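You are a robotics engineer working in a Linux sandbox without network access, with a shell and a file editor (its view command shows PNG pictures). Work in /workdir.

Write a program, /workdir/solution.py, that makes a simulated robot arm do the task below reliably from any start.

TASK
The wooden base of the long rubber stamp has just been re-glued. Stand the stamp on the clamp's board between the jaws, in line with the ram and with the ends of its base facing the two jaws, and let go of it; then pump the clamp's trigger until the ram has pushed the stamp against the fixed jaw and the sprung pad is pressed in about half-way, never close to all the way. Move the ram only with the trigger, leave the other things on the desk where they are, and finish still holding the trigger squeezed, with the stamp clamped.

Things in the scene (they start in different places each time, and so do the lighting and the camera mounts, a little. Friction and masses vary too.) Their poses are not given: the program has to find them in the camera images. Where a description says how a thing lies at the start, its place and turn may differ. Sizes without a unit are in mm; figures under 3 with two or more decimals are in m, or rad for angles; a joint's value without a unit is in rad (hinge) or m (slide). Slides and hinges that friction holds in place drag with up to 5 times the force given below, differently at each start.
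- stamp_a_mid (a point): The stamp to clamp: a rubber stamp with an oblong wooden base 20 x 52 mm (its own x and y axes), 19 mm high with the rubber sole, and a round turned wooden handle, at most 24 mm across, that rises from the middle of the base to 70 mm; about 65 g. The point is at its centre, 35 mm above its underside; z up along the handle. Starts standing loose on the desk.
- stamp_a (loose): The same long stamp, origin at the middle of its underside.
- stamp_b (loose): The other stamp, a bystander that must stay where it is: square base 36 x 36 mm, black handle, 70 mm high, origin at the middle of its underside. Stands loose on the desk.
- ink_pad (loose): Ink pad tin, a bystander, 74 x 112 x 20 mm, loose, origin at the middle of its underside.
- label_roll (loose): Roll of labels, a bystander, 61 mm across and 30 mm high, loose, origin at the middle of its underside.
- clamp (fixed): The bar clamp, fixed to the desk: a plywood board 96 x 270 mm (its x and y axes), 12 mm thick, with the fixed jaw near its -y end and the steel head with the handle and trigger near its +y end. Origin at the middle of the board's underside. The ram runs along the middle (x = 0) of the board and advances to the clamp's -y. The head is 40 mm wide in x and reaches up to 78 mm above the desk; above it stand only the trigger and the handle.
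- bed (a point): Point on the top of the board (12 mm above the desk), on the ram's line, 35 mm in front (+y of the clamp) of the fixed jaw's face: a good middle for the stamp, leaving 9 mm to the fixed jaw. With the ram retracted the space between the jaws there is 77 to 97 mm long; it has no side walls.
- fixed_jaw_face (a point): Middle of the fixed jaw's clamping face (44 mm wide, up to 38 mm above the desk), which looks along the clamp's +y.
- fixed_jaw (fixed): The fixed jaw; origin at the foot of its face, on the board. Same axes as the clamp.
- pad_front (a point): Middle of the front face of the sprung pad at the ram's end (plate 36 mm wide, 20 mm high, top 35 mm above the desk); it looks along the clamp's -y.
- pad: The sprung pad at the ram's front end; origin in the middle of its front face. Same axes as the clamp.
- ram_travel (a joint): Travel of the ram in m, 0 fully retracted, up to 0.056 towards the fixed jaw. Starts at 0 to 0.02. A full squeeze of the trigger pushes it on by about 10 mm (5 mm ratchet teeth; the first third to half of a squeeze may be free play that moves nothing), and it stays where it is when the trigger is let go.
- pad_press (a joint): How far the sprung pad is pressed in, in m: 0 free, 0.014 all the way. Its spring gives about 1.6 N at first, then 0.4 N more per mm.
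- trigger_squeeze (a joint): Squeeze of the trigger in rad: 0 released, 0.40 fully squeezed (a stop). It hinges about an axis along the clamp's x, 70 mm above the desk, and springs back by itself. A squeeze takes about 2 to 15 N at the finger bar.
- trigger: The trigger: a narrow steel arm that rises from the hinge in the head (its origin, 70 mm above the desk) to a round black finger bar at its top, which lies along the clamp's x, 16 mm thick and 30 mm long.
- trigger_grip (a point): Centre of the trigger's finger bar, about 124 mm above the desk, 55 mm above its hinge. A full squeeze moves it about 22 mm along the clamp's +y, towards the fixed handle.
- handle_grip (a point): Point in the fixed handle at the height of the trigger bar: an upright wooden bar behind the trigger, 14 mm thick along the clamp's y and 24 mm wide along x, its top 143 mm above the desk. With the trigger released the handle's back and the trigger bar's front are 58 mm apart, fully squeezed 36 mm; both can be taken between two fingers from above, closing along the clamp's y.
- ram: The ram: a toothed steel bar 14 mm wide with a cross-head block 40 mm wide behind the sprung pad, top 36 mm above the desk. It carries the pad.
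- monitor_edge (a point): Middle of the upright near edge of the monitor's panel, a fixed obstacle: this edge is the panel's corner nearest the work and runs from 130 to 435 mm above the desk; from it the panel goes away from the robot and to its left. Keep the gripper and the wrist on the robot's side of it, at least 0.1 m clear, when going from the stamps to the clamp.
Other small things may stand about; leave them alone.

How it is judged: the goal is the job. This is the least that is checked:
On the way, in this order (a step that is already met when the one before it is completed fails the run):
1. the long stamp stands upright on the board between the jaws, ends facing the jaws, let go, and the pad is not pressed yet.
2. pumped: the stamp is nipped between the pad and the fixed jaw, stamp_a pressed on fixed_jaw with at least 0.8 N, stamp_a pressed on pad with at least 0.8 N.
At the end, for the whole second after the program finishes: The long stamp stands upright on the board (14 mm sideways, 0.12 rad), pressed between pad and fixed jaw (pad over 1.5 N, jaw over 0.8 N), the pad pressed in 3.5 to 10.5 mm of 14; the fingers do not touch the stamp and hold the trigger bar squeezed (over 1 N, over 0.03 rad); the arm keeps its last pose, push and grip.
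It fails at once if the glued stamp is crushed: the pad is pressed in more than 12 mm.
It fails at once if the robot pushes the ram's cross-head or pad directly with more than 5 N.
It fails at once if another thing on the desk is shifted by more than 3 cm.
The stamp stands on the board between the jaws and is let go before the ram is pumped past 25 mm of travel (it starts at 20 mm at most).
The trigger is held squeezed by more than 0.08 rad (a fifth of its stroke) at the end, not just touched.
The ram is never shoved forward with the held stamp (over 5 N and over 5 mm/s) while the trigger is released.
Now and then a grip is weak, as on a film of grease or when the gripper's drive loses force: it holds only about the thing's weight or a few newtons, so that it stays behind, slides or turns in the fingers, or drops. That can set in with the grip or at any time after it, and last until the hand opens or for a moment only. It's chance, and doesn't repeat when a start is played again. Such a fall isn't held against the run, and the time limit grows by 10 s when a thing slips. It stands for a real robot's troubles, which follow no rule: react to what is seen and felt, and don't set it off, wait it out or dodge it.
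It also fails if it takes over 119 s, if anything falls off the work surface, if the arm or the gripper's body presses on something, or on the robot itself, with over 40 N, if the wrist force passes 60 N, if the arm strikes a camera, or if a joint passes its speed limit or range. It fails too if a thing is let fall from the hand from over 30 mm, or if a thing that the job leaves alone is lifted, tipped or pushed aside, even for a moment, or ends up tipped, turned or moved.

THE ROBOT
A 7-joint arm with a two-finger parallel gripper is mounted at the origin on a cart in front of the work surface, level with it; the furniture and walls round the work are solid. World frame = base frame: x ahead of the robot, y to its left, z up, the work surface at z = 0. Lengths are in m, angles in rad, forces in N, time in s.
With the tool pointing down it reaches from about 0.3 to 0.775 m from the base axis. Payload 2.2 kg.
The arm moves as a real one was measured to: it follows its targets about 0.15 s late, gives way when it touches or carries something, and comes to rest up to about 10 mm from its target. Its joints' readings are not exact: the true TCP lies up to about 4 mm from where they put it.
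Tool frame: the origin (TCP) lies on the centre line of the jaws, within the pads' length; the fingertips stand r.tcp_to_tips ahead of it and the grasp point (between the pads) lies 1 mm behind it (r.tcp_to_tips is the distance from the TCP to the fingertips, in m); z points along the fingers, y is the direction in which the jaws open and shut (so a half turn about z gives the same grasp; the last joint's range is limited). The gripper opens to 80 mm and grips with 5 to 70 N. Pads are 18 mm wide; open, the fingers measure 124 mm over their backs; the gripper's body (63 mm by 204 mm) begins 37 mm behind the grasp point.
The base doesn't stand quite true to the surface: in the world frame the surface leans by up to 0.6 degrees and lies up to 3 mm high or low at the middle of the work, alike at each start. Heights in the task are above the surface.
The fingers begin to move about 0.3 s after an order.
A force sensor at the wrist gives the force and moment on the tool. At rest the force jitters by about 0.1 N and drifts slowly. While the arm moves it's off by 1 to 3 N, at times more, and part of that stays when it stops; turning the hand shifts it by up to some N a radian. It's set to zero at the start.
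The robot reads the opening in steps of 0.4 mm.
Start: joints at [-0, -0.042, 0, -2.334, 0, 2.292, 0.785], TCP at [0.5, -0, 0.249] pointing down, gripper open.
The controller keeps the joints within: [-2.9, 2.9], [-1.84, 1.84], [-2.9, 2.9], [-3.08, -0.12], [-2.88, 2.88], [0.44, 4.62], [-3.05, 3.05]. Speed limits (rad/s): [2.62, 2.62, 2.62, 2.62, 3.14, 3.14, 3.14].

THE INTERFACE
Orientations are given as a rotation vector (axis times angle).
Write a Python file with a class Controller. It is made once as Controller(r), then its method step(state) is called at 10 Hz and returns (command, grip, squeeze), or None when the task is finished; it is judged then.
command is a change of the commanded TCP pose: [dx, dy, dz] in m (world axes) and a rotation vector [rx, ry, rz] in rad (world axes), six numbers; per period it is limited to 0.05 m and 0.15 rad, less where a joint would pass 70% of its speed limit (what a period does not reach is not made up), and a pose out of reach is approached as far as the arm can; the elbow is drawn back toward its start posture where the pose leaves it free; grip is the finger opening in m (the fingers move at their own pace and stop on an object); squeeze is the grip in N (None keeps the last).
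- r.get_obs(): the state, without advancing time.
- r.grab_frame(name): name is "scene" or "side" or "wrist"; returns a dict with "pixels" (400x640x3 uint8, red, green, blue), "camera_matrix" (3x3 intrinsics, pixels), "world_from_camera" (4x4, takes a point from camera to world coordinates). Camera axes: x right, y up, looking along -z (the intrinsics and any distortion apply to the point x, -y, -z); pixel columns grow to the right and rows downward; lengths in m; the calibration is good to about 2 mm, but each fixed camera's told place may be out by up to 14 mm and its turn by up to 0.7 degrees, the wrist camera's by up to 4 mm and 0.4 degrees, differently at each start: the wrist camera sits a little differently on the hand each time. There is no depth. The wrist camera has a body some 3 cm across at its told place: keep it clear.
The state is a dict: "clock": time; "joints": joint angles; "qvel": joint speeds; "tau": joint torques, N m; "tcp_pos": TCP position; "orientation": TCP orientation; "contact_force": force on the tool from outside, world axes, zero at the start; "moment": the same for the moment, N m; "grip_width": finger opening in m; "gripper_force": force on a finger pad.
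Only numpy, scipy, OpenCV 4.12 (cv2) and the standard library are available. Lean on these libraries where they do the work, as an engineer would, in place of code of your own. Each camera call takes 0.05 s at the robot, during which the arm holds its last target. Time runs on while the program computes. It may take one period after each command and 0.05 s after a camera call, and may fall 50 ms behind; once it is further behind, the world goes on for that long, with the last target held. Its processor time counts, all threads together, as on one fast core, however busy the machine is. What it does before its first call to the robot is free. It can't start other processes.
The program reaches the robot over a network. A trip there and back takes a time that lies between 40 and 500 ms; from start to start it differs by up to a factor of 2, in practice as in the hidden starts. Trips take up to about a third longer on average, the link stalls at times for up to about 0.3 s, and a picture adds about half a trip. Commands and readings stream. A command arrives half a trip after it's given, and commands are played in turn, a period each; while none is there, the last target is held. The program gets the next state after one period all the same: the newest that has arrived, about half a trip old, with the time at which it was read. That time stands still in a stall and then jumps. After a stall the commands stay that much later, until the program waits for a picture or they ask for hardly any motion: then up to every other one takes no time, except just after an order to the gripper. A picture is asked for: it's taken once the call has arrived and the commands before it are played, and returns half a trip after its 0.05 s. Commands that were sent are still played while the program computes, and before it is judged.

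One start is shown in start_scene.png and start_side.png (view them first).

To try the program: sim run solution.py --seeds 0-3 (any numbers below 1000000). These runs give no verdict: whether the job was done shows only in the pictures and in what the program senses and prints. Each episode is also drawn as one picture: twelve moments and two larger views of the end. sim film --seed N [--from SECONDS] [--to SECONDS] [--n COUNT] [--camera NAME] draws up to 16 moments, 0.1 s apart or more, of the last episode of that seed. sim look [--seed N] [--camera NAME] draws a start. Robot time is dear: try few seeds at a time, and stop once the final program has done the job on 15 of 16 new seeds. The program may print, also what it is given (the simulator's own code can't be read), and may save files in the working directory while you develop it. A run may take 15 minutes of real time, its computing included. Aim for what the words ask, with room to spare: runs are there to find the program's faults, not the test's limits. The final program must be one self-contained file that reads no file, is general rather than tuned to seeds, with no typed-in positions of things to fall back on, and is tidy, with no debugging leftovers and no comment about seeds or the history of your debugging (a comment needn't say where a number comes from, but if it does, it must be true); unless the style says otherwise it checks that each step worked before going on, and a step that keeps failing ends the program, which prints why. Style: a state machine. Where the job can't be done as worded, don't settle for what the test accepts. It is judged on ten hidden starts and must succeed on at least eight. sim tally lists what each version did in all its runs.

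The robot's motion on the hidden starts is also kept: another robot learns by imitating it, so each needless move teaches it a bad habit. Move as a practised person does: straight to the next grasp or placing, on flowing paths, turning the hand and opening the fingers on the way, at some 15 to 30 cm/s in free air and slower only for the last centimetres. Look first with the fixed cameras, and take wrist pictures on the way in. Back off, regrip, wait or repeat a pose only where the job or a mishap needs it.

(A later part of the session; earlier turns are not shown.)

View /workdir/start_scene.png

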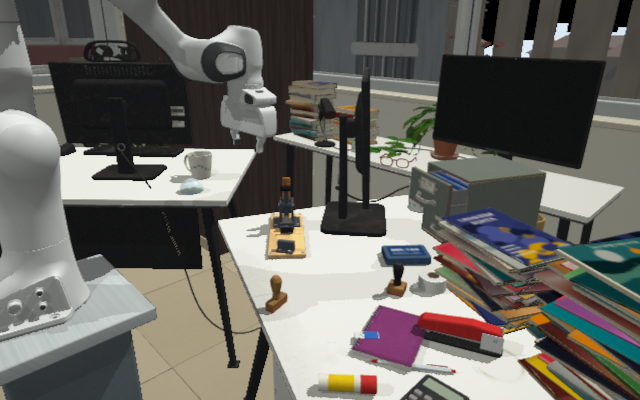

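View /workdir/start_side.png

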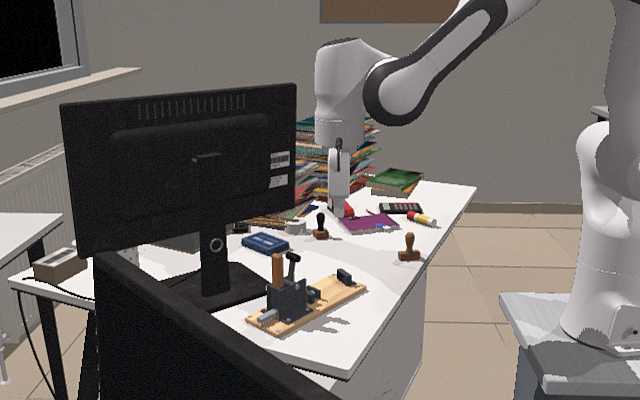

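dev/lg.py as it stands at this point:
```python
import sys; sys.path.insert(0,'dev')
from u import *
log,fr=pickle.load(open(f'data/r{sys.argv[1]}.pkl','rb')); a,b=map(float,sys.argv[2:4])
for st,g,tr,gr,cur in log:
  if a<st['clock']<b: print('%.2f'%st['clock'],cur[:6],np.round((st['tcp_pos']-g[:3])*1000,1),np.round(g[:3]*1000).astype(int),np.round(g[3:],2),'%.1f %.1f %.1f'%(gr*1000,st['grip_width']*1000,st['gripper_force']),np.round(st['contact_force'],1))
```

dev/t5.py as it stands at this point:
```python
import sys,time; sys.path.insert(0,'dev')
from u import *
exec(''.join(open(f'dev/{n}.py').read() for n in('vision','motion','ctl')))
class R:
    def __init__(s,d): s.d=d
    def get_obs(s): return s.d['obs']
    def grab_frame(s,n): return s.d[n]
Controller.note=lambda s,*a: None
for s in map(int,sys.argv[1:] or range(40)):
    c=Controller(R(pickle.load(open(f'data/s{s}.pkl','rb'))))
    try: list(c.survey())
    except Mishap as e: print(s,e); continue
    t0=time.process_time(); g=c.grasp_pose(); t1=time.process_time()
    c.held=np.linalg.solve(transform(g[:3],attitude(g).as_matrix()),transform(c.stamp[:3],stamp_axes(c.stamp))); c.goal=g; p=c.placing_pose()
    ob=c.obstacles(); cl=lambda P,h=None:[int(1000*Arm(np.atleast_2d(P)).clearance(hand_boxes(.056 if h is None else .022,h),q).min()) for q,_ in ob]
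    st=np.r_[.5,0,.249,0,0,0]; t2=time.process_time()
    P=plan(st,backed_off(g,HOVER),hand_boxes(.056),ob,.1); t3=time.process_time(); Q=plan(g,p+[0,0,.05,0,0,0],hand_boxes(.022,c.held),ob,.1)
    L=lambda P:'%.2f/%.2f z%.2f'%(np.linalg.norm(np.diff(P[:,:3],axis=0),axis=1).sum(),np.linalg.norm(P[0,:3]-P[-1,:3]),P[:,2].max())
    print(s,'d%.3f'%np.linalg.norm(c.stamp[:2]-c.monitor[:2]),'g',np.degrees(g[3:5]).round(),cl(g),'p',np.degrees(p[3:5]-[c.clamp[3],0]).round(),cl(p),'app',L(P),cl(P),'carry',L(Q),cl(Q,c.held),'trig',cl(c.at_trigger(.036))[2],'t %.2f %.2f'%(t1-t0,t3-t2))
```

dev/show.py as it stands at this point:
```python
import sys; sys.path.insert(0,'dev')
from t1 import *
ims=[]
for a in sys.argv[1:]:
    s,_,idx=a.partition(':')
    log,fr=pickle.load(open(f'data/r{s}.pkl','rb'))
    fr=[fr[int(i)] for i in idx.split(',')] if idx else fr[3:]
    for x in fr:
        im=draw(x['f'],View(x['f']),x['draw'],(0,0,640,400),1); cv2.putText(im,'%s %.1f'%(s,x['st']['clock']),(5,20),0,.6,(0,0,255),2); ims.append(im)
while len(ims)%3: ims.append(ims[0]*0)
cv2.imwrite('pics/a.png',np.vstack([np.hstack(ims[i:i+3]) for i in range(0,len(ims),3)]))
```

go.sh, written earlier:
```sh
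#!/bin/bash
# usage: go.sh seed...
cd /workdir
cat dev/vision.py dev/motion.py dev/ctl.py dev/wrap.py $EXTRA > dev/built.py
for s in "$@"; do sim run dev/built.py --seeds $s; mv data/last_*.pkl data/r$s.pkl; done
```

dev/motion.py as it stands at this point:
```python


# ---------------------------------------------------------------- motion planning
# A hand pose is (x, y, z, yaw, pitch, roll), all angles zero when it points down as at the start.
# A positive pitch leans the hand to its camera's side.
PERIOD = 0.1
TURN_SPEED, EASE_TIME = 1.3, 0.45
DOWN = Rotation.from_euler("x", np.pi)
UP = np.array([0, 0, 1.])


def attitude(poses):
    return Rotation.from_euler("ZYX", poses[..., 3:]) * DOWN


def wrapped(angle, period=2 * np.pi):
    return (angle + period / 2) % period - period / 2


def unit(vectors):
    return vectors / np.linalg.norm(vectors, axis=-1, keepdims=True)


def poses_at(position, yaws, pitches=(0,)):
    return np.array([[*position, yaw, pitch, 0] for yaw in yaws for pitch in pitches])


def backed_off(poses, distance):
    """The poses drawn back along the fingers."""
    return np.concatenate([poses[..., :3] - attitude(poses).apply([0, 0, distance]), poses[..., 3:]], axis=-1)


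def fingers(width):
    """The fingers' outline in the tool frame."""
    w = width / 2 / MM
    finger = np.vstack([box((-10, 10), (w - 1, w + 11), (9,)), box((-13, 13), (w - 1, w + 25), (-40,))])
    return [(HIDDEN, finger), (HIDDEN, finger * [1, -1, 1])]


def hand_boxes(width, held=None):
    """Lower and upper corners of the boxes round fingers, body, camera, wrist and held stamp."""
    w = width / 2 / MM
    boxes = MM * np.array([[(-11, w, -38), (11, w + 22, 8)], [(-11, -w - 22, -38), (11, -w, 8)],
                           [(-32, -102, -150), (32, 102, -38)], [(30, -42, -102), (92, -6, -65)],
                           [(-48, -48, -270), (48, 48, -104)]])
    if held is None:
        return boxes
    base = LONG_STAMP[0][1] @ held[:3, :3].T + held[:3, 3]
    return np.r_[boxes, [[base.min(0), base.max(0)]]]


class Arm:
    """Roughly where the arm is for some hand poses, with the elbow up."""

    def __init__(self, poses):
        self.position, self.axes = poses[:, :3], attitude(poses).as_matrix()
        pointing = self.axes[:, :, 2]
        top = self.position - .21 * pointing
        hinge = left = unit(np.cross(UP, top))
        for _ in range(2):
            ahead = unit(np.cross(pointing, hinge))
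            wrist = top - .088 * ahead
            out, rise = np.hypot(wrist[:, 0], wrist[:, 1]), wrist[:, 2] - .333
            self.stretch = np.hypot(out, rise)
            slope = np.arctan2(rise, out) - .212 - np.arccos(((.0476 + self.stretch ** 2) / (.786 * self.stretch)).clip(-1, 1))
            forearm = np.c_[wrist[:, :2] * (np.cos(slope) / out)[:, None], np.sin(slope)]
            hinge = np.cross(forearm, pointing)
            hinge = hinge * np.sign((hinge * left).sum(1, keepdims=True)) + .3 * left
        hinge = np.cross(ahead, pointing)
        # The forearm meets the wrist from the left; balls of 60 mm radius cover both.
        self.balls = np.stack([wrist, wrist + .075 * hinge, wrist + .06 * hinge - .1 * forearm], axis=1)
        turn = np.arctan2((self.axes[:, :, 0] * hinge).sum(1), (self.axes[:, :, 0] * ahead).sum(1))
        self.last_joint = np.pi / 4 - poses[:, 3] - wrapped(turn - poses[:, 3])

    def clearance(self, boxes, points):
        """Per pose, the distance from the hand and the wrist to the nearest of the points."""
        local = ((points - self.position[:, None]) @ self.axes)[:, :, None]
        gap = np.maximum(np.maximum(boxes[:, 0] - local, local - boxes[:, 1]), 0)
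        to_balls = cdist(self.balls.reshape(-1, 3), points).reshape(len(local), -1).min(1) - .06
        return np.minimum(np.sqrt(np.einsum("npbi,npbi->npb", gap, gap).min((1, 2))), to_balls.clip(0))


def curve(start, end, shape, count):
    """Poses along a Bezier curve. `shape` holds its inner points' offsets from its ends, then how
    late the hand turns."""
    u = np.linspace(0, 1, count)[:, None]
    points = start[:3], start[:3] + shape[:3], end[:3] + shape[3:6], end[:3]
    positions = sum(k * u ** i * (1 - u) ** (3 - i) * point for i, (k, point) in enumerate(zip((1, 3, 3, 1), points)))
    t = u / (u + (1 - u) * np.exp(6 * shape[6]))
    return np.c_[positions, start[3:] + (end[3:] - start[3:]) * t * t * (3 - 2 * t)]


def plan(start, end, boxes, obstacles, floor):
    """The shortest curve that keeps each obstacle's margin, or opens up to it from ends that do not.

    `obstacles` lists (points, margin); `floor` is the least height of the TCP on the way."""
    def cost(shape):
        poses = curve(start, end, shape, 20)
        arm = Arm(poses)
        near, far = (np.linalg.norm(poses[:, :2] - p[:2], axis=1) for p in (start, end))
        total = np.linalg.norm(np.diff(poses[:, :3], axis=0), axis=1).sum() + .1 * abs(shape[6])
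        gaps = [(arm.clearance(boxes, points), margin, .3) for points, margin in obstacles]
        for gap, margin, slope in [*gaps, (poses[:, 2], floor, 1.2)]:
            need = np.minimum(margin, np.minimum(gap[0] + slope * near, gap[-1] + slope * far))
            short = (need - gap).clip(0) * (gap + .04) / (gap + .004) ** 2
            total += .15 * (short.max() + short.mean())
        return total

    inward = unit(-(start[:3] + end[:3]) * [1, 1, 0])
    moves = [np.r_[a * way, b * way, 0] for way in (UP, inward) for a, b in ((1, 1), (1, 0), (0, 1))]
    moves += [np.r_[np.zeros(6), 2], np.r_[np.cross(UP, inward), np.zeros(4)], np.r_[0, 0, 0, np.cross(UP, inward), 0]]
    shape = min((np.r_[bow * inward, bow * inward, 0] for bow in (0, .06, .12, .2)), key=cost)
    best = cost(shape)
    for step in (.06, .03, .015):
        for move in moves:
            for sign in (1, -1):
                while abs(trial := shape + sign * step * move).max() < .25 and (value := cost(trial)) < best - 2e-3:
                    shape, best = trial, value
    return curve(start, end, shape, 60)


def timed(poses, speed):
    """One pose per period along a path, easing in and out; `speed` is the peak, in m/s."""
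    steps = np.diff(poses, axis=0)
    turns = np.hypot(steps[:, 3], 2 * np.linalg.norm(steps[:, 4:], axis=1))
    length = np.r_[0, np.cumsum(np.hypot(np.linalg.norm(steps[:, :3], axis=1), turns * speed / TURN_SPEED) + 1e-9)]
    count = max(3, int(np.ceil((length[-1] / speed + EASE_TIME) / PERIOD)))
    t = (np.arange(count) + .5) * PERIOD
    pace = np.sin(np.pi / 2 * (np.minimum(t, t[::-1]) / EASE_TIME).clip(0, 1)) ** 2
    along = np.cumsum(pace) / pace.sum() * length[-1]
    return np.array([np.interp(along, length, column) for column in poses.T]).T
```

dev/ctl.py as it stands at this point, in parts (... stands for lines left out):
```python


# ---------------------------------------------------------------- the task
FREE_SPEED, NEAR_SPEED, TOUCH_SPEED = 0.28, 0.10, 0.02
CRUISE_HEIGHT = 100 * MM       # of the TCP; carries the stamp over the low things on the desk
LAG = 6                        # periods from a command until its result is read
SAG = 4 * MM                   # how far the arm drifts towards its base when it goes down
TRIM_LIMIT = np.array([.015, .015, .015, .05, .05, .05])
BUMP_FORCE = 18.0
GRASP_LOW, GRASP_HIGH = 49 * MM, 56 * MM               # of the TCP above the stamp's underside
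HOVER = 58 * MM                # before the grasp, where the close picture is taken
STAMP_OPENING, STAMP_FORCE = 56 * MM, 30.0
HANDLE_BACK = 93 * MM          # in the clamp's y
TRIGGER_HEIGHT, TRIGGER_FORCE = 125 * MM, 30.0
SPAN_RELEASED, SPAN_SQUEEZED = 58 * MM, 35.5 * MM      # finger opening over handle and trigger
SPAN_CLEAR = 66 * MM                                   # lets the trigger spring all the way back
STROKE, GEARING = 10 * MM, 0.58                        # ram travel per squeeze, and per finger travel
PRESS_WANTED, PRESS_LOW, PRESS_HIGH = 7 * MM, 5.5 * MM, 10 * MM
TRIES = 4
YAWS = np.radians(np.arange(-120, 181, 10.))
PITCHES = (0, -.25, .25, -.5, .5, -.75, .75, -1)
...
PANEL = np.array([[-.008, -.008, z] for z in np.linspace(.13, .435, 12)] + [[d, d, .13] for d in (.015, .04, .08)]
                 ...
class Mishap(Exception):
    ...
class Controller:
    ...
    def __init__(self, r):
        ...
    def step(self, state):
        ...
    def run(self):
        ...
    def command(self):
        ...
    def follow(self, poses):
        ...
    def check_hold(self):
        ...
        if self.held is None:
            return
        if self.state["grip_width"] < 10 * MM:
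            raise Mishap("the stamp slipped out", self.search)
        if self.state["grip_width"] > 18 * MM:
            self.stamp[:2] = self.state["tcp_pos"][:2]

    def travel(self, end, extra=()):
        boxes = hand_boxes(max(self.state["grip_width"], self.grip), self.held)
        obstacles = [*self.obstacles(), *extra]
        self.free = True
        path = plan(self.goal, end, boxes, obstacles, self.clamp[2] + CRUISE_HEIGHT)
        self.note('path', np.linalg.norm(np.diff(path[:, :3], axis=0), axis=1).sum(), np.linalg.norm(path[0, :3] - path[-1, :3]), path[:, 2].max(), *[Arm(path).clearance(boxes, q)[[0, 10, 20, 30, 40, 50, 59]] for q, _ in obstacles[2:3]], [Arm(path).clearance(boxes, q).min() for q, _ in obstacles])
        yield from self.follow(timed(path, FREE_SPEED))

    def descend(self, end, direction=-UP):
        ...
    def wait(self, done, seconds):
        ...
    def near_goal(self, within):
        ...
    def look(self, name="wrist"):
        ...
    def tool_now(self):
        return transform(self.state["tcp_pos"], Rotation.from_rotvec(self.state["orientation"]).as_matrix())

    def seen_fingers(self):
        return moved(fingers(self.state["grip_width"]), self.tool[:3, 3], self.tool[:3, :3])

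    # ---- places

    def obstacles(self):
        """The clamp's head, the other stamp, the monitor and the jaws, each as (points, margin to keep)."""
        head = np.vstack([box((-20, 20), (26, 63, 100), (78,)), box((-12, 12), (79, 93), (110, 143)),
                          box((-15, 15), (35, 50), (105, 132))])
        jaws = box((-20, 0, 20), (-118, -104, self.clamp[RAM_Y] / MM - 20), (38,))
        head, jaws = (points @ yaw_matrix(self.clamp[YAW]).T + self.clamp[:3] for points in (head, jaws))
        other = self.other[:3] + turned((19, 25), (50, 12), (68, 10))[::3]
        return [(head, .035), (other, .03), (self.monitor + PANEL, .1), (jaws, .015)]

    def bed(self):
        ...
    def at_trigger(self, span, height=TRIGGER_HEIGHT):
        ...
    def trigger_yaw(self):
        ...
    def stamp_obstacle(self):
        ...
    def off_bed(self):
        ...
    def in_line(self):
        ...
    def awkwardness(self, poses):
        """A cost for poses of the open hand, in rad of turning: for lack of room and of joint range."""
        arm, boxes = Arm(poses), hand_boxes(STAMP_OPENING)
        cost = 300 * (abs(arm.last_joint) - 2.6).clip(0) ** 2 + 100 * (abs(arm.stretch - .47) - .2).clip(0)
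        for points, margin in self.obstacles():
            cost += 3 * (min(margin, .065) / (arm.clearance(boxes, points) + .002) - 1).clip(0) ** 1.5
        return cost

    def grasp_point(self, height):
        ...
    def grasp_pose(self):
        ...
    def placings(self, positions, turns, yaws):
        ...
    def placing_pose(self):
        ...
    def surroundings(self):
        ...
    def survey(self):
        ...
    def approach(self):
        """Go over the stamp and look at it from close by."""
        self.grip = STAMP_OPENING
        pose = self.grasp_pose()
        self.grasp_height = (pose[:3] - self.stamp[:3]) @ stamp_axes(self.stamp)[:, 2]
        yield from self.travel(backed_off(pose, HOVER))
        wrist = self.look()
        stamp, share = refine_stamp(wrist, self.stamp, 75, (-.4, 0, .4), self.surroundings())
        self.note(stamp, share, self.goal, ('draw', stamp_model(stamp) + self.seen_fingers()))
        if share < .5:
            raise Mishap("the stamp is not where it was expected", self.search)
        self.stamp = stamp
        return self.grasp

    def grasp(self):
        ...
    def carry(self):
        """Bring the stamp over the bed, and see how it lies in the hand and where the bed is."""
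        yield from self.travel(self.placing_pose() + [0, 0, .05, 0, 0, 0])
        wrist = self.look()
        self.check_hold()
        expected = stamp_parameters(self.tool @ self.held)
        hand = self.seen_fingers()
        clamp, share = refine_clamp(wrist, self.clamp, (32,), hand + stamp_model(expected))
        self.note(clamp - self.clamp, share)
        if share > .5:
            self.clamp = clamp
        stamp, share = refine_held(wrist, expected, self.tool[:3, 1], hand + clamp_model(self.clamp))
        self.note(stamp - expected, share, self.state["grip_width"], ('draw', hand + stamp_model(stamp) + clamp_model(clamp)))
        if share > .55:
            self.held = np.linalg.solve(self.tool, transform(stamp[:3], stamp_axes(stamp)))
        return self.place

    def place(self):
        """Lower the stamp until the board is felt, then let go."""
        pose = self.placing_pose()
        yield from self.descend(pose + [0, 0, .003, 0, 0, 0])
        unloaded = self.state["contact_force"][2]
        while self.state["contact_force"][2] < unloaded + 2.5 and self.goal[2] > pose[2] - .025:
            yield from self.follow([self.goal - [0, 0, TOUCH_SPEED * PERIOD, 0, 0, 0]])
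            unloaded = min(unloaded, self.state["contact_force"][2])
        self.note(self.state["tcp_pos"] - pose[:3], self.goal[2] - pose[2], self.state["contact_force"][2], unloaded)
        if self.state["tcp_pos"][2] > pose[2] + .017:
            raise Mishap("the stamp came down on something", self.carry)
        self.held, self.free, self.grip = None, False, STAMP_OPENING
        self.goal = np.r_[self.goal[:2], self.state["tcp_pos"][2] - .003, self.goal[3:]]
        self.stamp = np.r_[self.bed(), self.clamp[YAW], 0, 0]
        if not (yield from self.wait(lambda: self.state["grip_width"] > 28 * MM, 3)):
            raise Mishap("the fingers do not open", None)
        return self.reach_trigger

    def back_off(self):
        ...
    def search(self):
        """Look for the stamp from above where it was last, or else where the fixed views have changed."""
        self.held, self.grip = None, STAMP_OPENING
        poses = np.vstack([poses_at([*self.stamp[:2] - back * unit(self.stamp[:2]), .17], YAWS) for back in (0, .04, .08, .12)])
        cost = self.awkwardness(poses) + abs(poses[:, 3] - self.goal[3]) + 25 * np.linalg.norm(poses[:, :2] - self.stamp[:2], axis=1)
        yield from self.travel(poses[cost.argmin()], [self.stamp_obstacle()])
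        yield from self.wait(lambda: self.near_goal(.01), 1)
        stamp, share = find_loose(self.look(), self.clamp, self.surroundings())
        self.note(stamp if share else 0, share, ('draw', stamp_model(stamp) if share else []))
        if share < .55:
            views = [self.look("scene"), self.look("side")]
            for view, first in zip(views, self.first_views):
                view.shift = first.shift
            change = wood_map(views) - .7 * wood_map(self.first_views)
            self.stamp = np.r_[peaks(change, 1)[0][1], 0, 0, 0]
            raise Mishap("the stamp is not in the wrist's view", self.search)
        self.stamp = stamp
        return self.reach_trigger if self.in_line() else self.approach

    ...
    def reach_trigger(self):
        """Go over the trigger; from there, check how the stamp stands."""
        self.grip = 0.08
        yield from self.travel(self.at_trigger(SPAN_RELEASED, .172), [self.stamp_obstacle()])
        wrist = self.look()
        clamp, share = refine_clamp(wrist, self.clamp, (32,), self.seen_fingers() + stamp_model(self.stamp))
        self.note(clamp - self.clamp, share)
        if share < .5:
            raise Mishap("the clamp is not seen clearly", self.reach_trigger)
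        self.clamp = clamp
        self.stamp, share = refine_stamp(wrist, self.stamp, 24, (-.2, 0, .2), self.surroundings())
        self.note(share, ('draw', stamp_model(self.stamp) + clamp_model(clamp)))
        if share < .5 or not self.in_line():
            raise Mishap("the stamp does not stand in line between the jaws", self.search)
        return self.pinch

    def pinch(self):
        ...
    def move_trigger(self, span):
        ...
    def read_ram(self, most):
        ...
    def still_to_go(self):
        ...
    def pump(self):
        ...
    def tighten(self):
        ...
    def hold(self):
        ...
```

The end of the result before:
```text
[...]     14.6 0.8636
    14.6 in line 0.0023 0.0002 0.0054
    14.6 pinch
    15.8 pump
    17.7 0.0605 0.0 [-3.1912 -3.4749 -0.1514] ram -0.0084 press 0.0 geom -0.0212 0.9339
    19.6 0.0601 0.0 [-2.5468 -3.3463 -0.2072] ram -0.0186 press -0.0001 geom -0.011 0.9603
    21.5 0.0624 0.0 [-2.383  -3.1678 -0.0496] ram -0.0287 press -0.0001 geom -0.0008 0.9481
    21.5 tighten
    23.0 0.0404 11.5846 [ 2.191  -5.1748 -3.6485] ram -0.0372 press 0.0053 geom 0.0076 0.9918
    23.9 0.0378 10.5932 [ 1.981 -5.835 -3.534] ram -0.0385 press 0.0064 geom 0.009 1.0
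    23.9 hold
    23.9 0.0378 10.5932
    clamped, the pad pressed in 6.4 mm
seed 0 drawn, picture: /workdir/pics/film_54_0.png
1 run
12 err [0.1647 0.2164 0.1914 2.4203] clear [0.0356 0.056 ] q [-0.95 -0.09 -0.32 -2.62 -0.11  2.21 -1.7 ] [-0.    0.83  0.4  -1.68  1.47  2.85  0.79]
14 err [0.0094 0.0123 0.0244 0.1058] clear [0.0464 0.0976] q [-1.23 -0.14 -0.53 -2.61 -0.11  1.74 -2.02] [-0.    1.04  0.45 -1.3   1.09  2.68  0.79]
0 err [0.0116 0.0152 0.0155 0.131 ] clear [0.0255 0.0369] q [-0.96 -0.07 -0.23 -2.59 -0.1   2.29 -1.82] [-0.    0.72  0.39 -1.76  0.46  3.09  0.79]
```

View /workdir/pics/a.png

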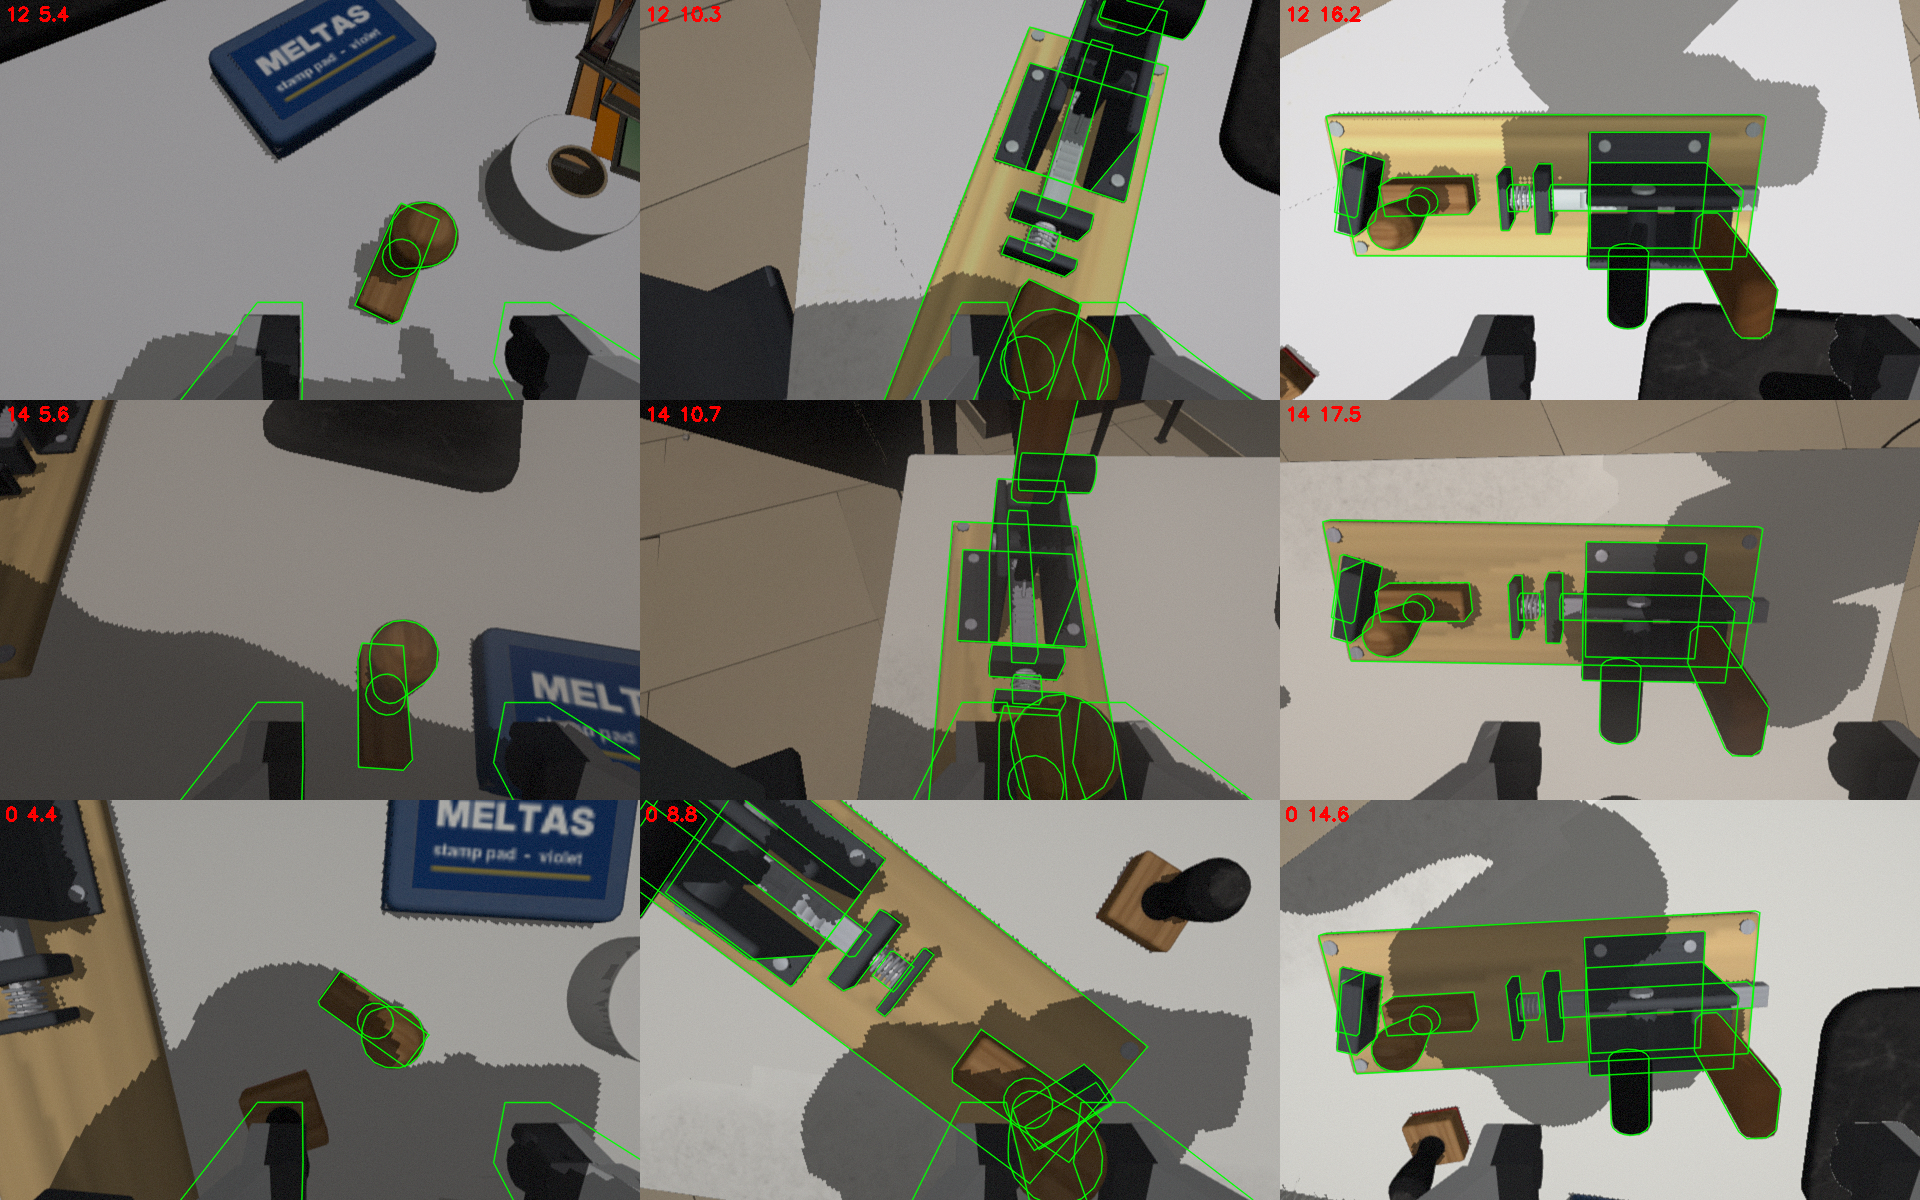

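```bash
cd /workdir; python3 dev/lg.py 14 11.8 13.8 | cut -c1-130; cat >> dev/t5.py <<'E'
    if len(sys.argv)==2:
        B=hand_boxes(.022,c.held)
        for q in Q[:30:2]: print(q.round(3),[int(1000*Arm(q[None]).clearance(B[i:i+1],ob[1][0])[0]) for i in range(6)],cl(q,c.held))
E
python3 dev/t5.py 0; sim film --seed 0 --from 5.5 --to 8.6 --n 12 --camera scene
```

```text
11.82 place [-2.1  1.4 42.7] [ 441 -174   65] [ 1.23 -1.01 -0.01] 0.0 21.5 29.7 [ 1.   0.1 -0.4]
11.91 place [-2.5  1.6 36.1] [ 441 -174   65] [ 1.23 -1.01 -0.01] 0.0 21.5 29.7 [ 0.3  1.  -0.5]
12.01 place [-2.7  1.7 28.9] [ 441 -174   63] [ 1.23 -1.01 -0.01] 0.0 21.5 29.7 [-0.1  0.2  0.5]
12.12 place [-2.6  1.8 21.5] [ 441 -174   61] [ 1.23 -1.01 -0.01] 0.0 21.5 29.7 [-0.3  0.7 -0.5]
12.23 place [-2.   1.6 15.4] [ 441 -174   59] [ 1.23 -1.01 -0.01] 0.0 21.5 29.7 [ 0.8  1.5 -1.2]
12.30 place [-1.5  1.3 14.1] [ 441 -174   57] [ 1.23 -1.01 -0.01] 0.0 21.5 29.7 [ 1.   0.8 -0.5]
12.43 place [-0.4  0.6 13.1] [ 441 -174   55] [ 1.23 -1.01 -0.01] 0.0 21.5 29.7 [ 0.7  0.4 -1.3]
12.54 place [ 0.6 -0.1 14.7] [ 441 -174   53] [ 1.23 -1.01 -0.01] 0.0 21.5 29.7 [ 0.4  0.  -0.5]
12.64 place [ 1.  -0.3 16. ] [ 441 -174   51] [ 1.23 -1.01 -0.01] 0.0 21.5 29.7 [0.3 0.4 0. ]
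12.75 place [ 1.  -0.3 16.1] [ 441 -174   49] [ 1.23 -1.01 -0.01] 0.0 21.5 29.7 [ 0.9  0.6 -0.6]
12.84 place [ 1.  -0.2 16.2] [ 441 -174   47] [ 1.23 -1.01 -0.01] 0.0 21.5 29.7 [ 0.6  0.7 -0.6]
12.95 place [ 0.9 -0.2 15.9] [ 441 -174   45] [ 1.23 -1.01 -0.01] 0.0 21.5 29.7 [-0.   0.6 -0. ]
13.05 place [ 0.8 -0.3  3. ] [ 441 -174   56] [ 1.23 -1.01 -0.01] 56.0 21.5 29.4 [-1.9  1.3 10.5]
13.13 place [ 1.1 -0.3  3.1] [ 441 -174   56] [ 1.23 -1.01 -0.01] 56.0 21.5 29.6 [-1.7  0.9  6.9]
13.24 place [ 1.  -0.3  3.1] [ 441 -174   56] [ 1.23 -1.01 -0.01] 56.0 21.5 29.6 [-2.3  1.3  7.5]
13.34 place [ 1.  -0.2  3. ] [ 441 -174   56] [ 1.23 -1.01 -0.01] 56.0 21.5 29.5 [-2.5  0.4 10.1]
13.45 place [ 1.  -0.2  2.9] [ 441 -174   56] [ 1.23 -1.01 -0.01] 56.0 21.5 29.4 [-3.3  0.4 12.9]
13.54 place [ 1.  -0.3  2.9] [ 441 -174   56] [ 1.23 -1.01 -0.01] 56.0 21.5 29.5 [-3.4  1.  12.7]
13.64 place [ 1.1 -0.4  3. ] [ 441 -174   56] [ 1.23 -1.01 -0.01] 56.0 21.5 29.6 [-4.   1.7 11.5]
13.72 place [ 1.1 -0.4  3. ] [ 441 -174   56] [ 1.23 -1.01 -0.01] 56.0 21.9 4.0 [-1.5  1.4  8.2]
0 d0.112 g [ 40. -14.] [64, 13, 29, 59] p [ 55. -14.] [32, 45, 115, 20] app 0.48/0.43 z0.25 [58, 33, 42, 82] carry 0.27/0.17 z0.17 [61, 6, 28, 12] trig 78 t 0.11 0.16
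[ 0.541 -0.397  0.056  0.698 -0.25   0.   ] [51, 20, 16, 72, 80, 6] [64, 6, 29, 59]
[ 0.54  -0.4    0.078  0.696 -0.25  -0.   ] [60, 23, 38, 89, 101, 8] [74, 8, 29, 78]
[ 0.538 -0.402  0.097  0.69  -0.25  -0.   ] [63, 29, 57, 106, 120, 12] [75, 12, 31, 95]
[ 0.536 -0.402  0.113  0.68  -0.25  -0.   ] [68, 40, 74, 121, 137, 17] [80, 17, 35, 110]
[ 0.533 -0.402  0.127  0.667 -0.25  -0.   ] [74, 52, 88, 134, 151, 18] [85, 18, 35, 114]
[ 0.529 -0.401  0.14   0.65  -0.25  -0.   ] [80, 62, 100, 145, 163, 15] [91, 15, 38, 113]
[ 0.525 -0.398  0.15   0.631 -0.25  -0.   ] [85, 72, 110, 155, 173, 17] [96, 17, 38, 112]
[ 0.521 -0.395  0.158  0.609 -0.25  -0.   ] [89, 79, 118, 163, 182, 22] [100, 22, 40, 110]
[ 0.516 -0.392  0.164  0.585 -0.25  -0.   ] [92, 86, 125, 169, 188, 28] [103, 28, 43, 108]
[ 0.51  -0.388  0.169  0.559 -0.25  -0.   ] [94, 90, 130, 173, 193, 33] [105, 33, 46, 105]
[ 0.505 -0.383  0.172  0.531 -0.25  -0.   ] [96, 93, 133, 176, 197, 36] [106, 36, 47, 101]
[ 0.499 -0.378  0.174  0.502 -0.25  -0.   ] [96, 95, 135, 178, 199, 38] [103, 38, 50, 96]
[ 0.493 -0.372  0.175  0.471 -0.25  -0.   ] [96, 96, 136, 178, 200, 39] [99, 39, 53, 91]
[ 0.487 -0.366  0.174  0.44  -0.25  -0.   ] [95, 96, 136, 178, 201, 38] [94, 38, 57, 85]
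[ 0.48  -0.36   0.173  0.409 -0.25  -0.   ] [94, 96, 135, 177, 200, 37] [89, 37, 62, 79]
picture: /workdir/pics/part_0_0.png
```

```bash
cd /workdir; python3 - <<'E'
def rep(s,a,b):
    assert s.count(a)==1,(a,s.count(a)); return s.replace(a,b)
s=open('dev/motion.py').read()
s=rep(s,'''    base = LONG_STAMP[0][1] @ held[:3, :3].T + held[:3, 3]
    return np.r_[boxes, [[base.min(0), base.max(0)]]]''','''    thirds = [box((-10, 10), (y - 9, y + 9), (0, 19)) @ held[:3, :3].T + held[:3, 3] for y in (-17, 0, 17)]
    return np.r_[boxes, [[third.min(0), third.max(0)] for third in thirds]]''')
open('dev/motion.py','w').write(s)
s=open('dev/ctl.py').read()
s=rep(s,"self.descend(pose + [0, 0, .003, 0, 0, 0])","self.descend(pose)")
s=rep(s,"0.28, 0.10, 0.02","0.28, 0.10, 0.015")
s=rep(s,'''        self.goal = np.r_[self.goal[:2], self.state["tcp_pos"][2] - .003, self.goal[3:]]
''','''        self.goal = np.r_[self.goal[:2], self.state["tcp_pos"][2], self.goal[3:]]
        self.trim[2] = -3 * MM
''')
s=rep(s,"def travel(self, end, extra=()):","def travel(self, end, obstacles):")
s=rep(s,"        obstacles = [*self.obstacles(), *extra]\n","")
s=rep(s,"def obstacles(self):","def obstacles(self, monitor_margin=.1):")
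s=rep(s,"PANEL, .1), (jaws","PANEL, monitor_margin), (jaws")
s=rep(s,"backed_off(pose, HOVER))\n        wrist","backed_off(pose, HOVER), self.obstacles())\n        wrist")
s=rep(s,"[0, 0, .05, 0, 0, 0])","[0, 0, .05, 0, 0, 0], self.obstacles())")
s=s.replace("[self.stamp_obstacle()])","[*self.obstacles(.06), self.stamp_obstacle()])")
s=rep(s,"self.obstacles():\n            cost += 3 * (min(margin, .065) /","self.obstacles(.065):\n            cost += 3 * (margin /")
open('dev/ctl.py','w').write(s)
E
cat > dev/drop.sh <<'E'
#!/bin/bash
# drop.sh seed state periods
cat > /workdir/dev/extra.py <<X

_B2 = Controller
class Controller(_B2):
    n = 0
    def step(s, st):
        out = _B2.step(s, st)
        if s.cur == '$2' or s.n >= $3: s.n += 1
        if out is not None and $3 <= s.n < $3 + 5 and s.grip == 0: return out[0], .034, out[2]
        return out
X
EXTRA=dev/extra.py /workdir/dev/go.sh $1 | cut -c1-170
E
chmod +x dev/drop.sh; dev/drop.sh 20 carry 1; dev/drop.sh 25 carry 8; python3 dev/show.py 20:3,4,5,6,7,8 25:3,4,5,6
```

View /workdir/pics/a.png

```text
seed 20: ran (32.28 s, 0.83 s of it while the program computed)
  peaks (forces smoothed over 0.04 s; joint_speed as a share of its limit): {'wrist_N': 8.85, 'joint_speed': 0.29}
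  printed:
    0.0 survey
    1.2 [ 0.5363 -0.0943  0.     -0.6172] [ 0.5242 -0.0919  0.0024 -0.6106 -0.1085 -0.308  -0.0005  0.      0.    ] 0.9239
    1.2 [ 0.61 -0.3   0.  ] [ 0.5316 -0.4918] 1.6136 [ 0.3403 -0.4115  0.      1.309   0.      0.    ] 1.6696
    1.2 approach
    1.2 path 0.4632 0.4632 0.2484 [0.1963 0.1823 0.1462 0.1427 0.1334 0.1691 0.1843] [0.095  0.1509 0.1284 0.1185]
    4.3 [ 0.3394 -0.4131  0.0002  1.2153  0.      0.    ] 0.8738 [ 0.3403 -0.4115  0.107   0.1745  0.      0.    ]
    4.3 grasp
    6.7 [ 0.0022 -0.0005  0.0016] 0.0219
    6.7 carry
    6.7 path 0.3433 0.3074 0.1246 [0.1855 0.176  0.1609 0.1104 0.1023 0.1122 0.0971] [0.0542 0.1275 0.0971 0.0237]
    carry: the stamp slipped out; going to search
    8.2 search
    8.2 path 0.1391 0.1391 0.17 [0.1011 0.1003 0.0994 0.0985 0.1006 0.1077 0.1112] [0.107  0.1822 0.0984 0.076  0.0864]
    10.2 [ 0.3409 -0.4159  0.0011  1.203   0.      0.    ] 0.963
    10.2 in line 0.0356 -0.298 -1.328
    10.2 approach
    10.2 path 0.1239 0.1239 0.17 [0.1112 0.1179 0.1419 0.1782 0.1782 0.186  0.1902] [0.2353 0.1318 0.1112 0.1779]
    12.2 [ 0.3402 -0.4153  0.0005  1.2131  0.      0.    ] 0.8558 [ 0.3409 -0.4159  0.1081  0.3491  0.      0.    ]
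    12.2 grasp
    14.5 [ 0.0013 -0.0005  0.0018] 0.0219
    14.5 carry
    14.5 path 0.3422 0.3078 0.1248 [0.1907 0.1801 0.1749 0.1106 0.1008 0.1181 0.1056] [0.0436 0.1187 0.1004 0.0239]
    17.1 [ 0.0004 -0.0006  0.0009  0.0043  0.0016 -0.0083  0.      0.      0.    ] 0.8288
    17.1 [ 0.0012 -0.0005 -0.0017 -0.0215 -0.0085  0.0097] 0.9882 0.0219
    17.1 place
    19.0 [ 0.001  -0.0016 -0.0033] -0.0135 1.3768 -1.2292
    19.8 reach_trigger
    19.8 path 0.2673 0.1739 0.2212 [0.1062 0.1043 0.1025 0.1222 0.1366 0.1482 0.1675] [0.0237 0.3034 0.1011 0.0164 0.0172]
    21.9 [ 0.0014 -0.     -0.0007 -0.0005 -0.0013 -0.0128 -0.0008  0.      0.    ] 0.7857
    21.9 0.9053
    21.9 in line -0.0002 0.0001 0.0289
    21.9 pinch
    23.1 pump
    25.2 0.0624 0.0 [-0.1578 -3.492  -0.2998] ram -0.0081 press 0.0002 geom -0.0219 0.9187
    27.1 0.0646 0.0 [ 0.0097 -3.3046 -0.4398] ram -0.0182 press 0.0001 geom -0.012 0.96
    29.1 0.0616 0.0 [-0.533  -3.3017 -0.0191] ram -0.0285 press -0.0 geom -0.0017 0.9559
    29.1 tighten
    30.9 0.0389 11.9367 [ 6.0608 -3.6419 -5.6852] ram -0.0371 press 0.0066 geom 0.007 1.0
    30.9 hold
    30.9 0.0389 11.9367
    clamped, the pad pressed in 6.6 mm
seed 20 drawn, picture: /workdir/pics/film_55_20.png
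1 run
seed 25: ran (36.83 s, 1.47 s of it while the program computed)
  peaks (forces smoothed over 0.04 s; joint_speed as a share of its limit): {'wrist_N': 8.58, 'joint_speed': 0.69}
  printed:
    0.0 survey
    1.0 [ 0.5343 -0.0817  0.     -0.7096] [ 0.5381 -0.0736  0.0007 -0.6938 -0.1078 -0.3108  0.0109  0.      0.    ] 0.9453
    1.0 [ 0.606 -0.308  0.   ] [ 0.3933 -0.3525] 1.5621 [ 0.4505 -0.4095  0.      0.7854  0.      0.    ] 1.5429
    1.0 approach
    1.0 path 0.4636 0.4359 0.2484 [0.1999 0.1812 0.1472 0.1375 0.1001 0.0911 0.0757] [0.1116 0.0366 0.0757 0.1216]
    4.3 [ 0.4512 -0.4073  0.0005  0.8859  0.      0.    ] 0.8447 [ 0.4505 -0.4095  0.107   0.      0.      0.    ]
    4.3 grasp
    6.5 [ 0.0016 -0.0007  0.0027] 0.0219
    6.5 carry
    6.5 path 0.4327 0.2904 0.1609 [0.0737 0.1048 0.1044 0.1113 0.1005 0.1089 0.1154] [0.0439 0.0225 0.0737 0.024 ]
    carry: the stamp slipped out; going to search
    8.8 search
    8.8 path 0.1041 0.1041 0.17 [0.1159 0.1152 0.115  0.1028 0.0948 0.0921 0.0919] [0.0739 0.148  0.0919 0.0762 0.0747]
    10.8 [ 0.4316 -0.275   0.0098  1.1953  0.0342  1.591 ] 0.9646
    10.8 in line 0.0469 -0.1511 -1.2524
    10.8 approach
    10.8 path 0.1229 0.1187 0.17 [0.0919 0.0974 0.0974 0.0945 0.0898 0.086  0.0844] [0.0471 0.1377 0.0844 0.0313]
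    13.2 [ 0.4304 -0.2773  0.0107  1.1819  0.0158  1.5468] 0.7818 [ 0.4632 -0.1996  0.0607  1.1739  0.6     0.    ]
    13.2 grasp
    15.3 [ 0.0007 -0.0007  0.0026] 0.0212
    15.3 carry
    15.3 path 0.1808 0.1488 0.1202 [0.0832 0.0924 0.0989 0.1181 0.1655 0.1936 0.1938] [0.0182 0.0515 0.0832 0.    ]
    19.1 [ 0.0008 -0.0005 -0.      0.0026  0.      0.      0.0001  0.      0.    ] 0.9481
    19.1 [-0.0001  0.0015  0.0003 -0.0002 -0.0019 -0.0049] 0.8611 0.0204
    19.1 place
    20.9 [-0.0012 -0.0013 -0.0022] -0.012 1.7972 -1.59
    21.7 reach_trigger
    21.7 path 0.2165 0.1782 0.1844 [0.2044 0.1907 0.1451 0.1087 0.1005 0.153  0.1688] [0.0061 0.1517 0.0944 0.0085 0.0244]
    25.5 [ 0.0018 -0.0063  0.001  -0.0005 -0.0012 -0.0083 -0.0007  0.      0.    ] 0.8905
    25.5 0.9796
    25.5 in line 0.0002 0.0003 0.0131
    25.5 pinch
    26.7 pump
    28.6 0.0624 0.0 [ 0.0691 -0.3647 -0.0694] ram 0.0019 press 0.0001 geom -0.0331 0.9333
    30.4 0.0612 0.0 [-0.1407  0.5417 -0.1323] ram -0.008 press 0.0001 geom -0.0231 0.9187
    32.2 0.0597 0.0445 [ 0.2666 -0.2765  0.1419] ram -0.018 press 0.0 geom -0.0132 0.9504
    34.1 0.0601 0.0 [ 0.33    0.4192 -0.3596] ram -0.028 press 0.0 geom -0.0031 0.9697
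    34.1 tighten
    35.4 0.0363 13.0495 [ 3.5038  0.5223 -2.8271] ram -0.0379 press 0.0078 geom 0.0067 1.0
    35.4 hold
    35.4 0.0363 13.0495
    clamped, the pad pressed in 7.8 mm
seed 25 drawn, picture: /workdir/pics/film_56_25.png
1 run
```

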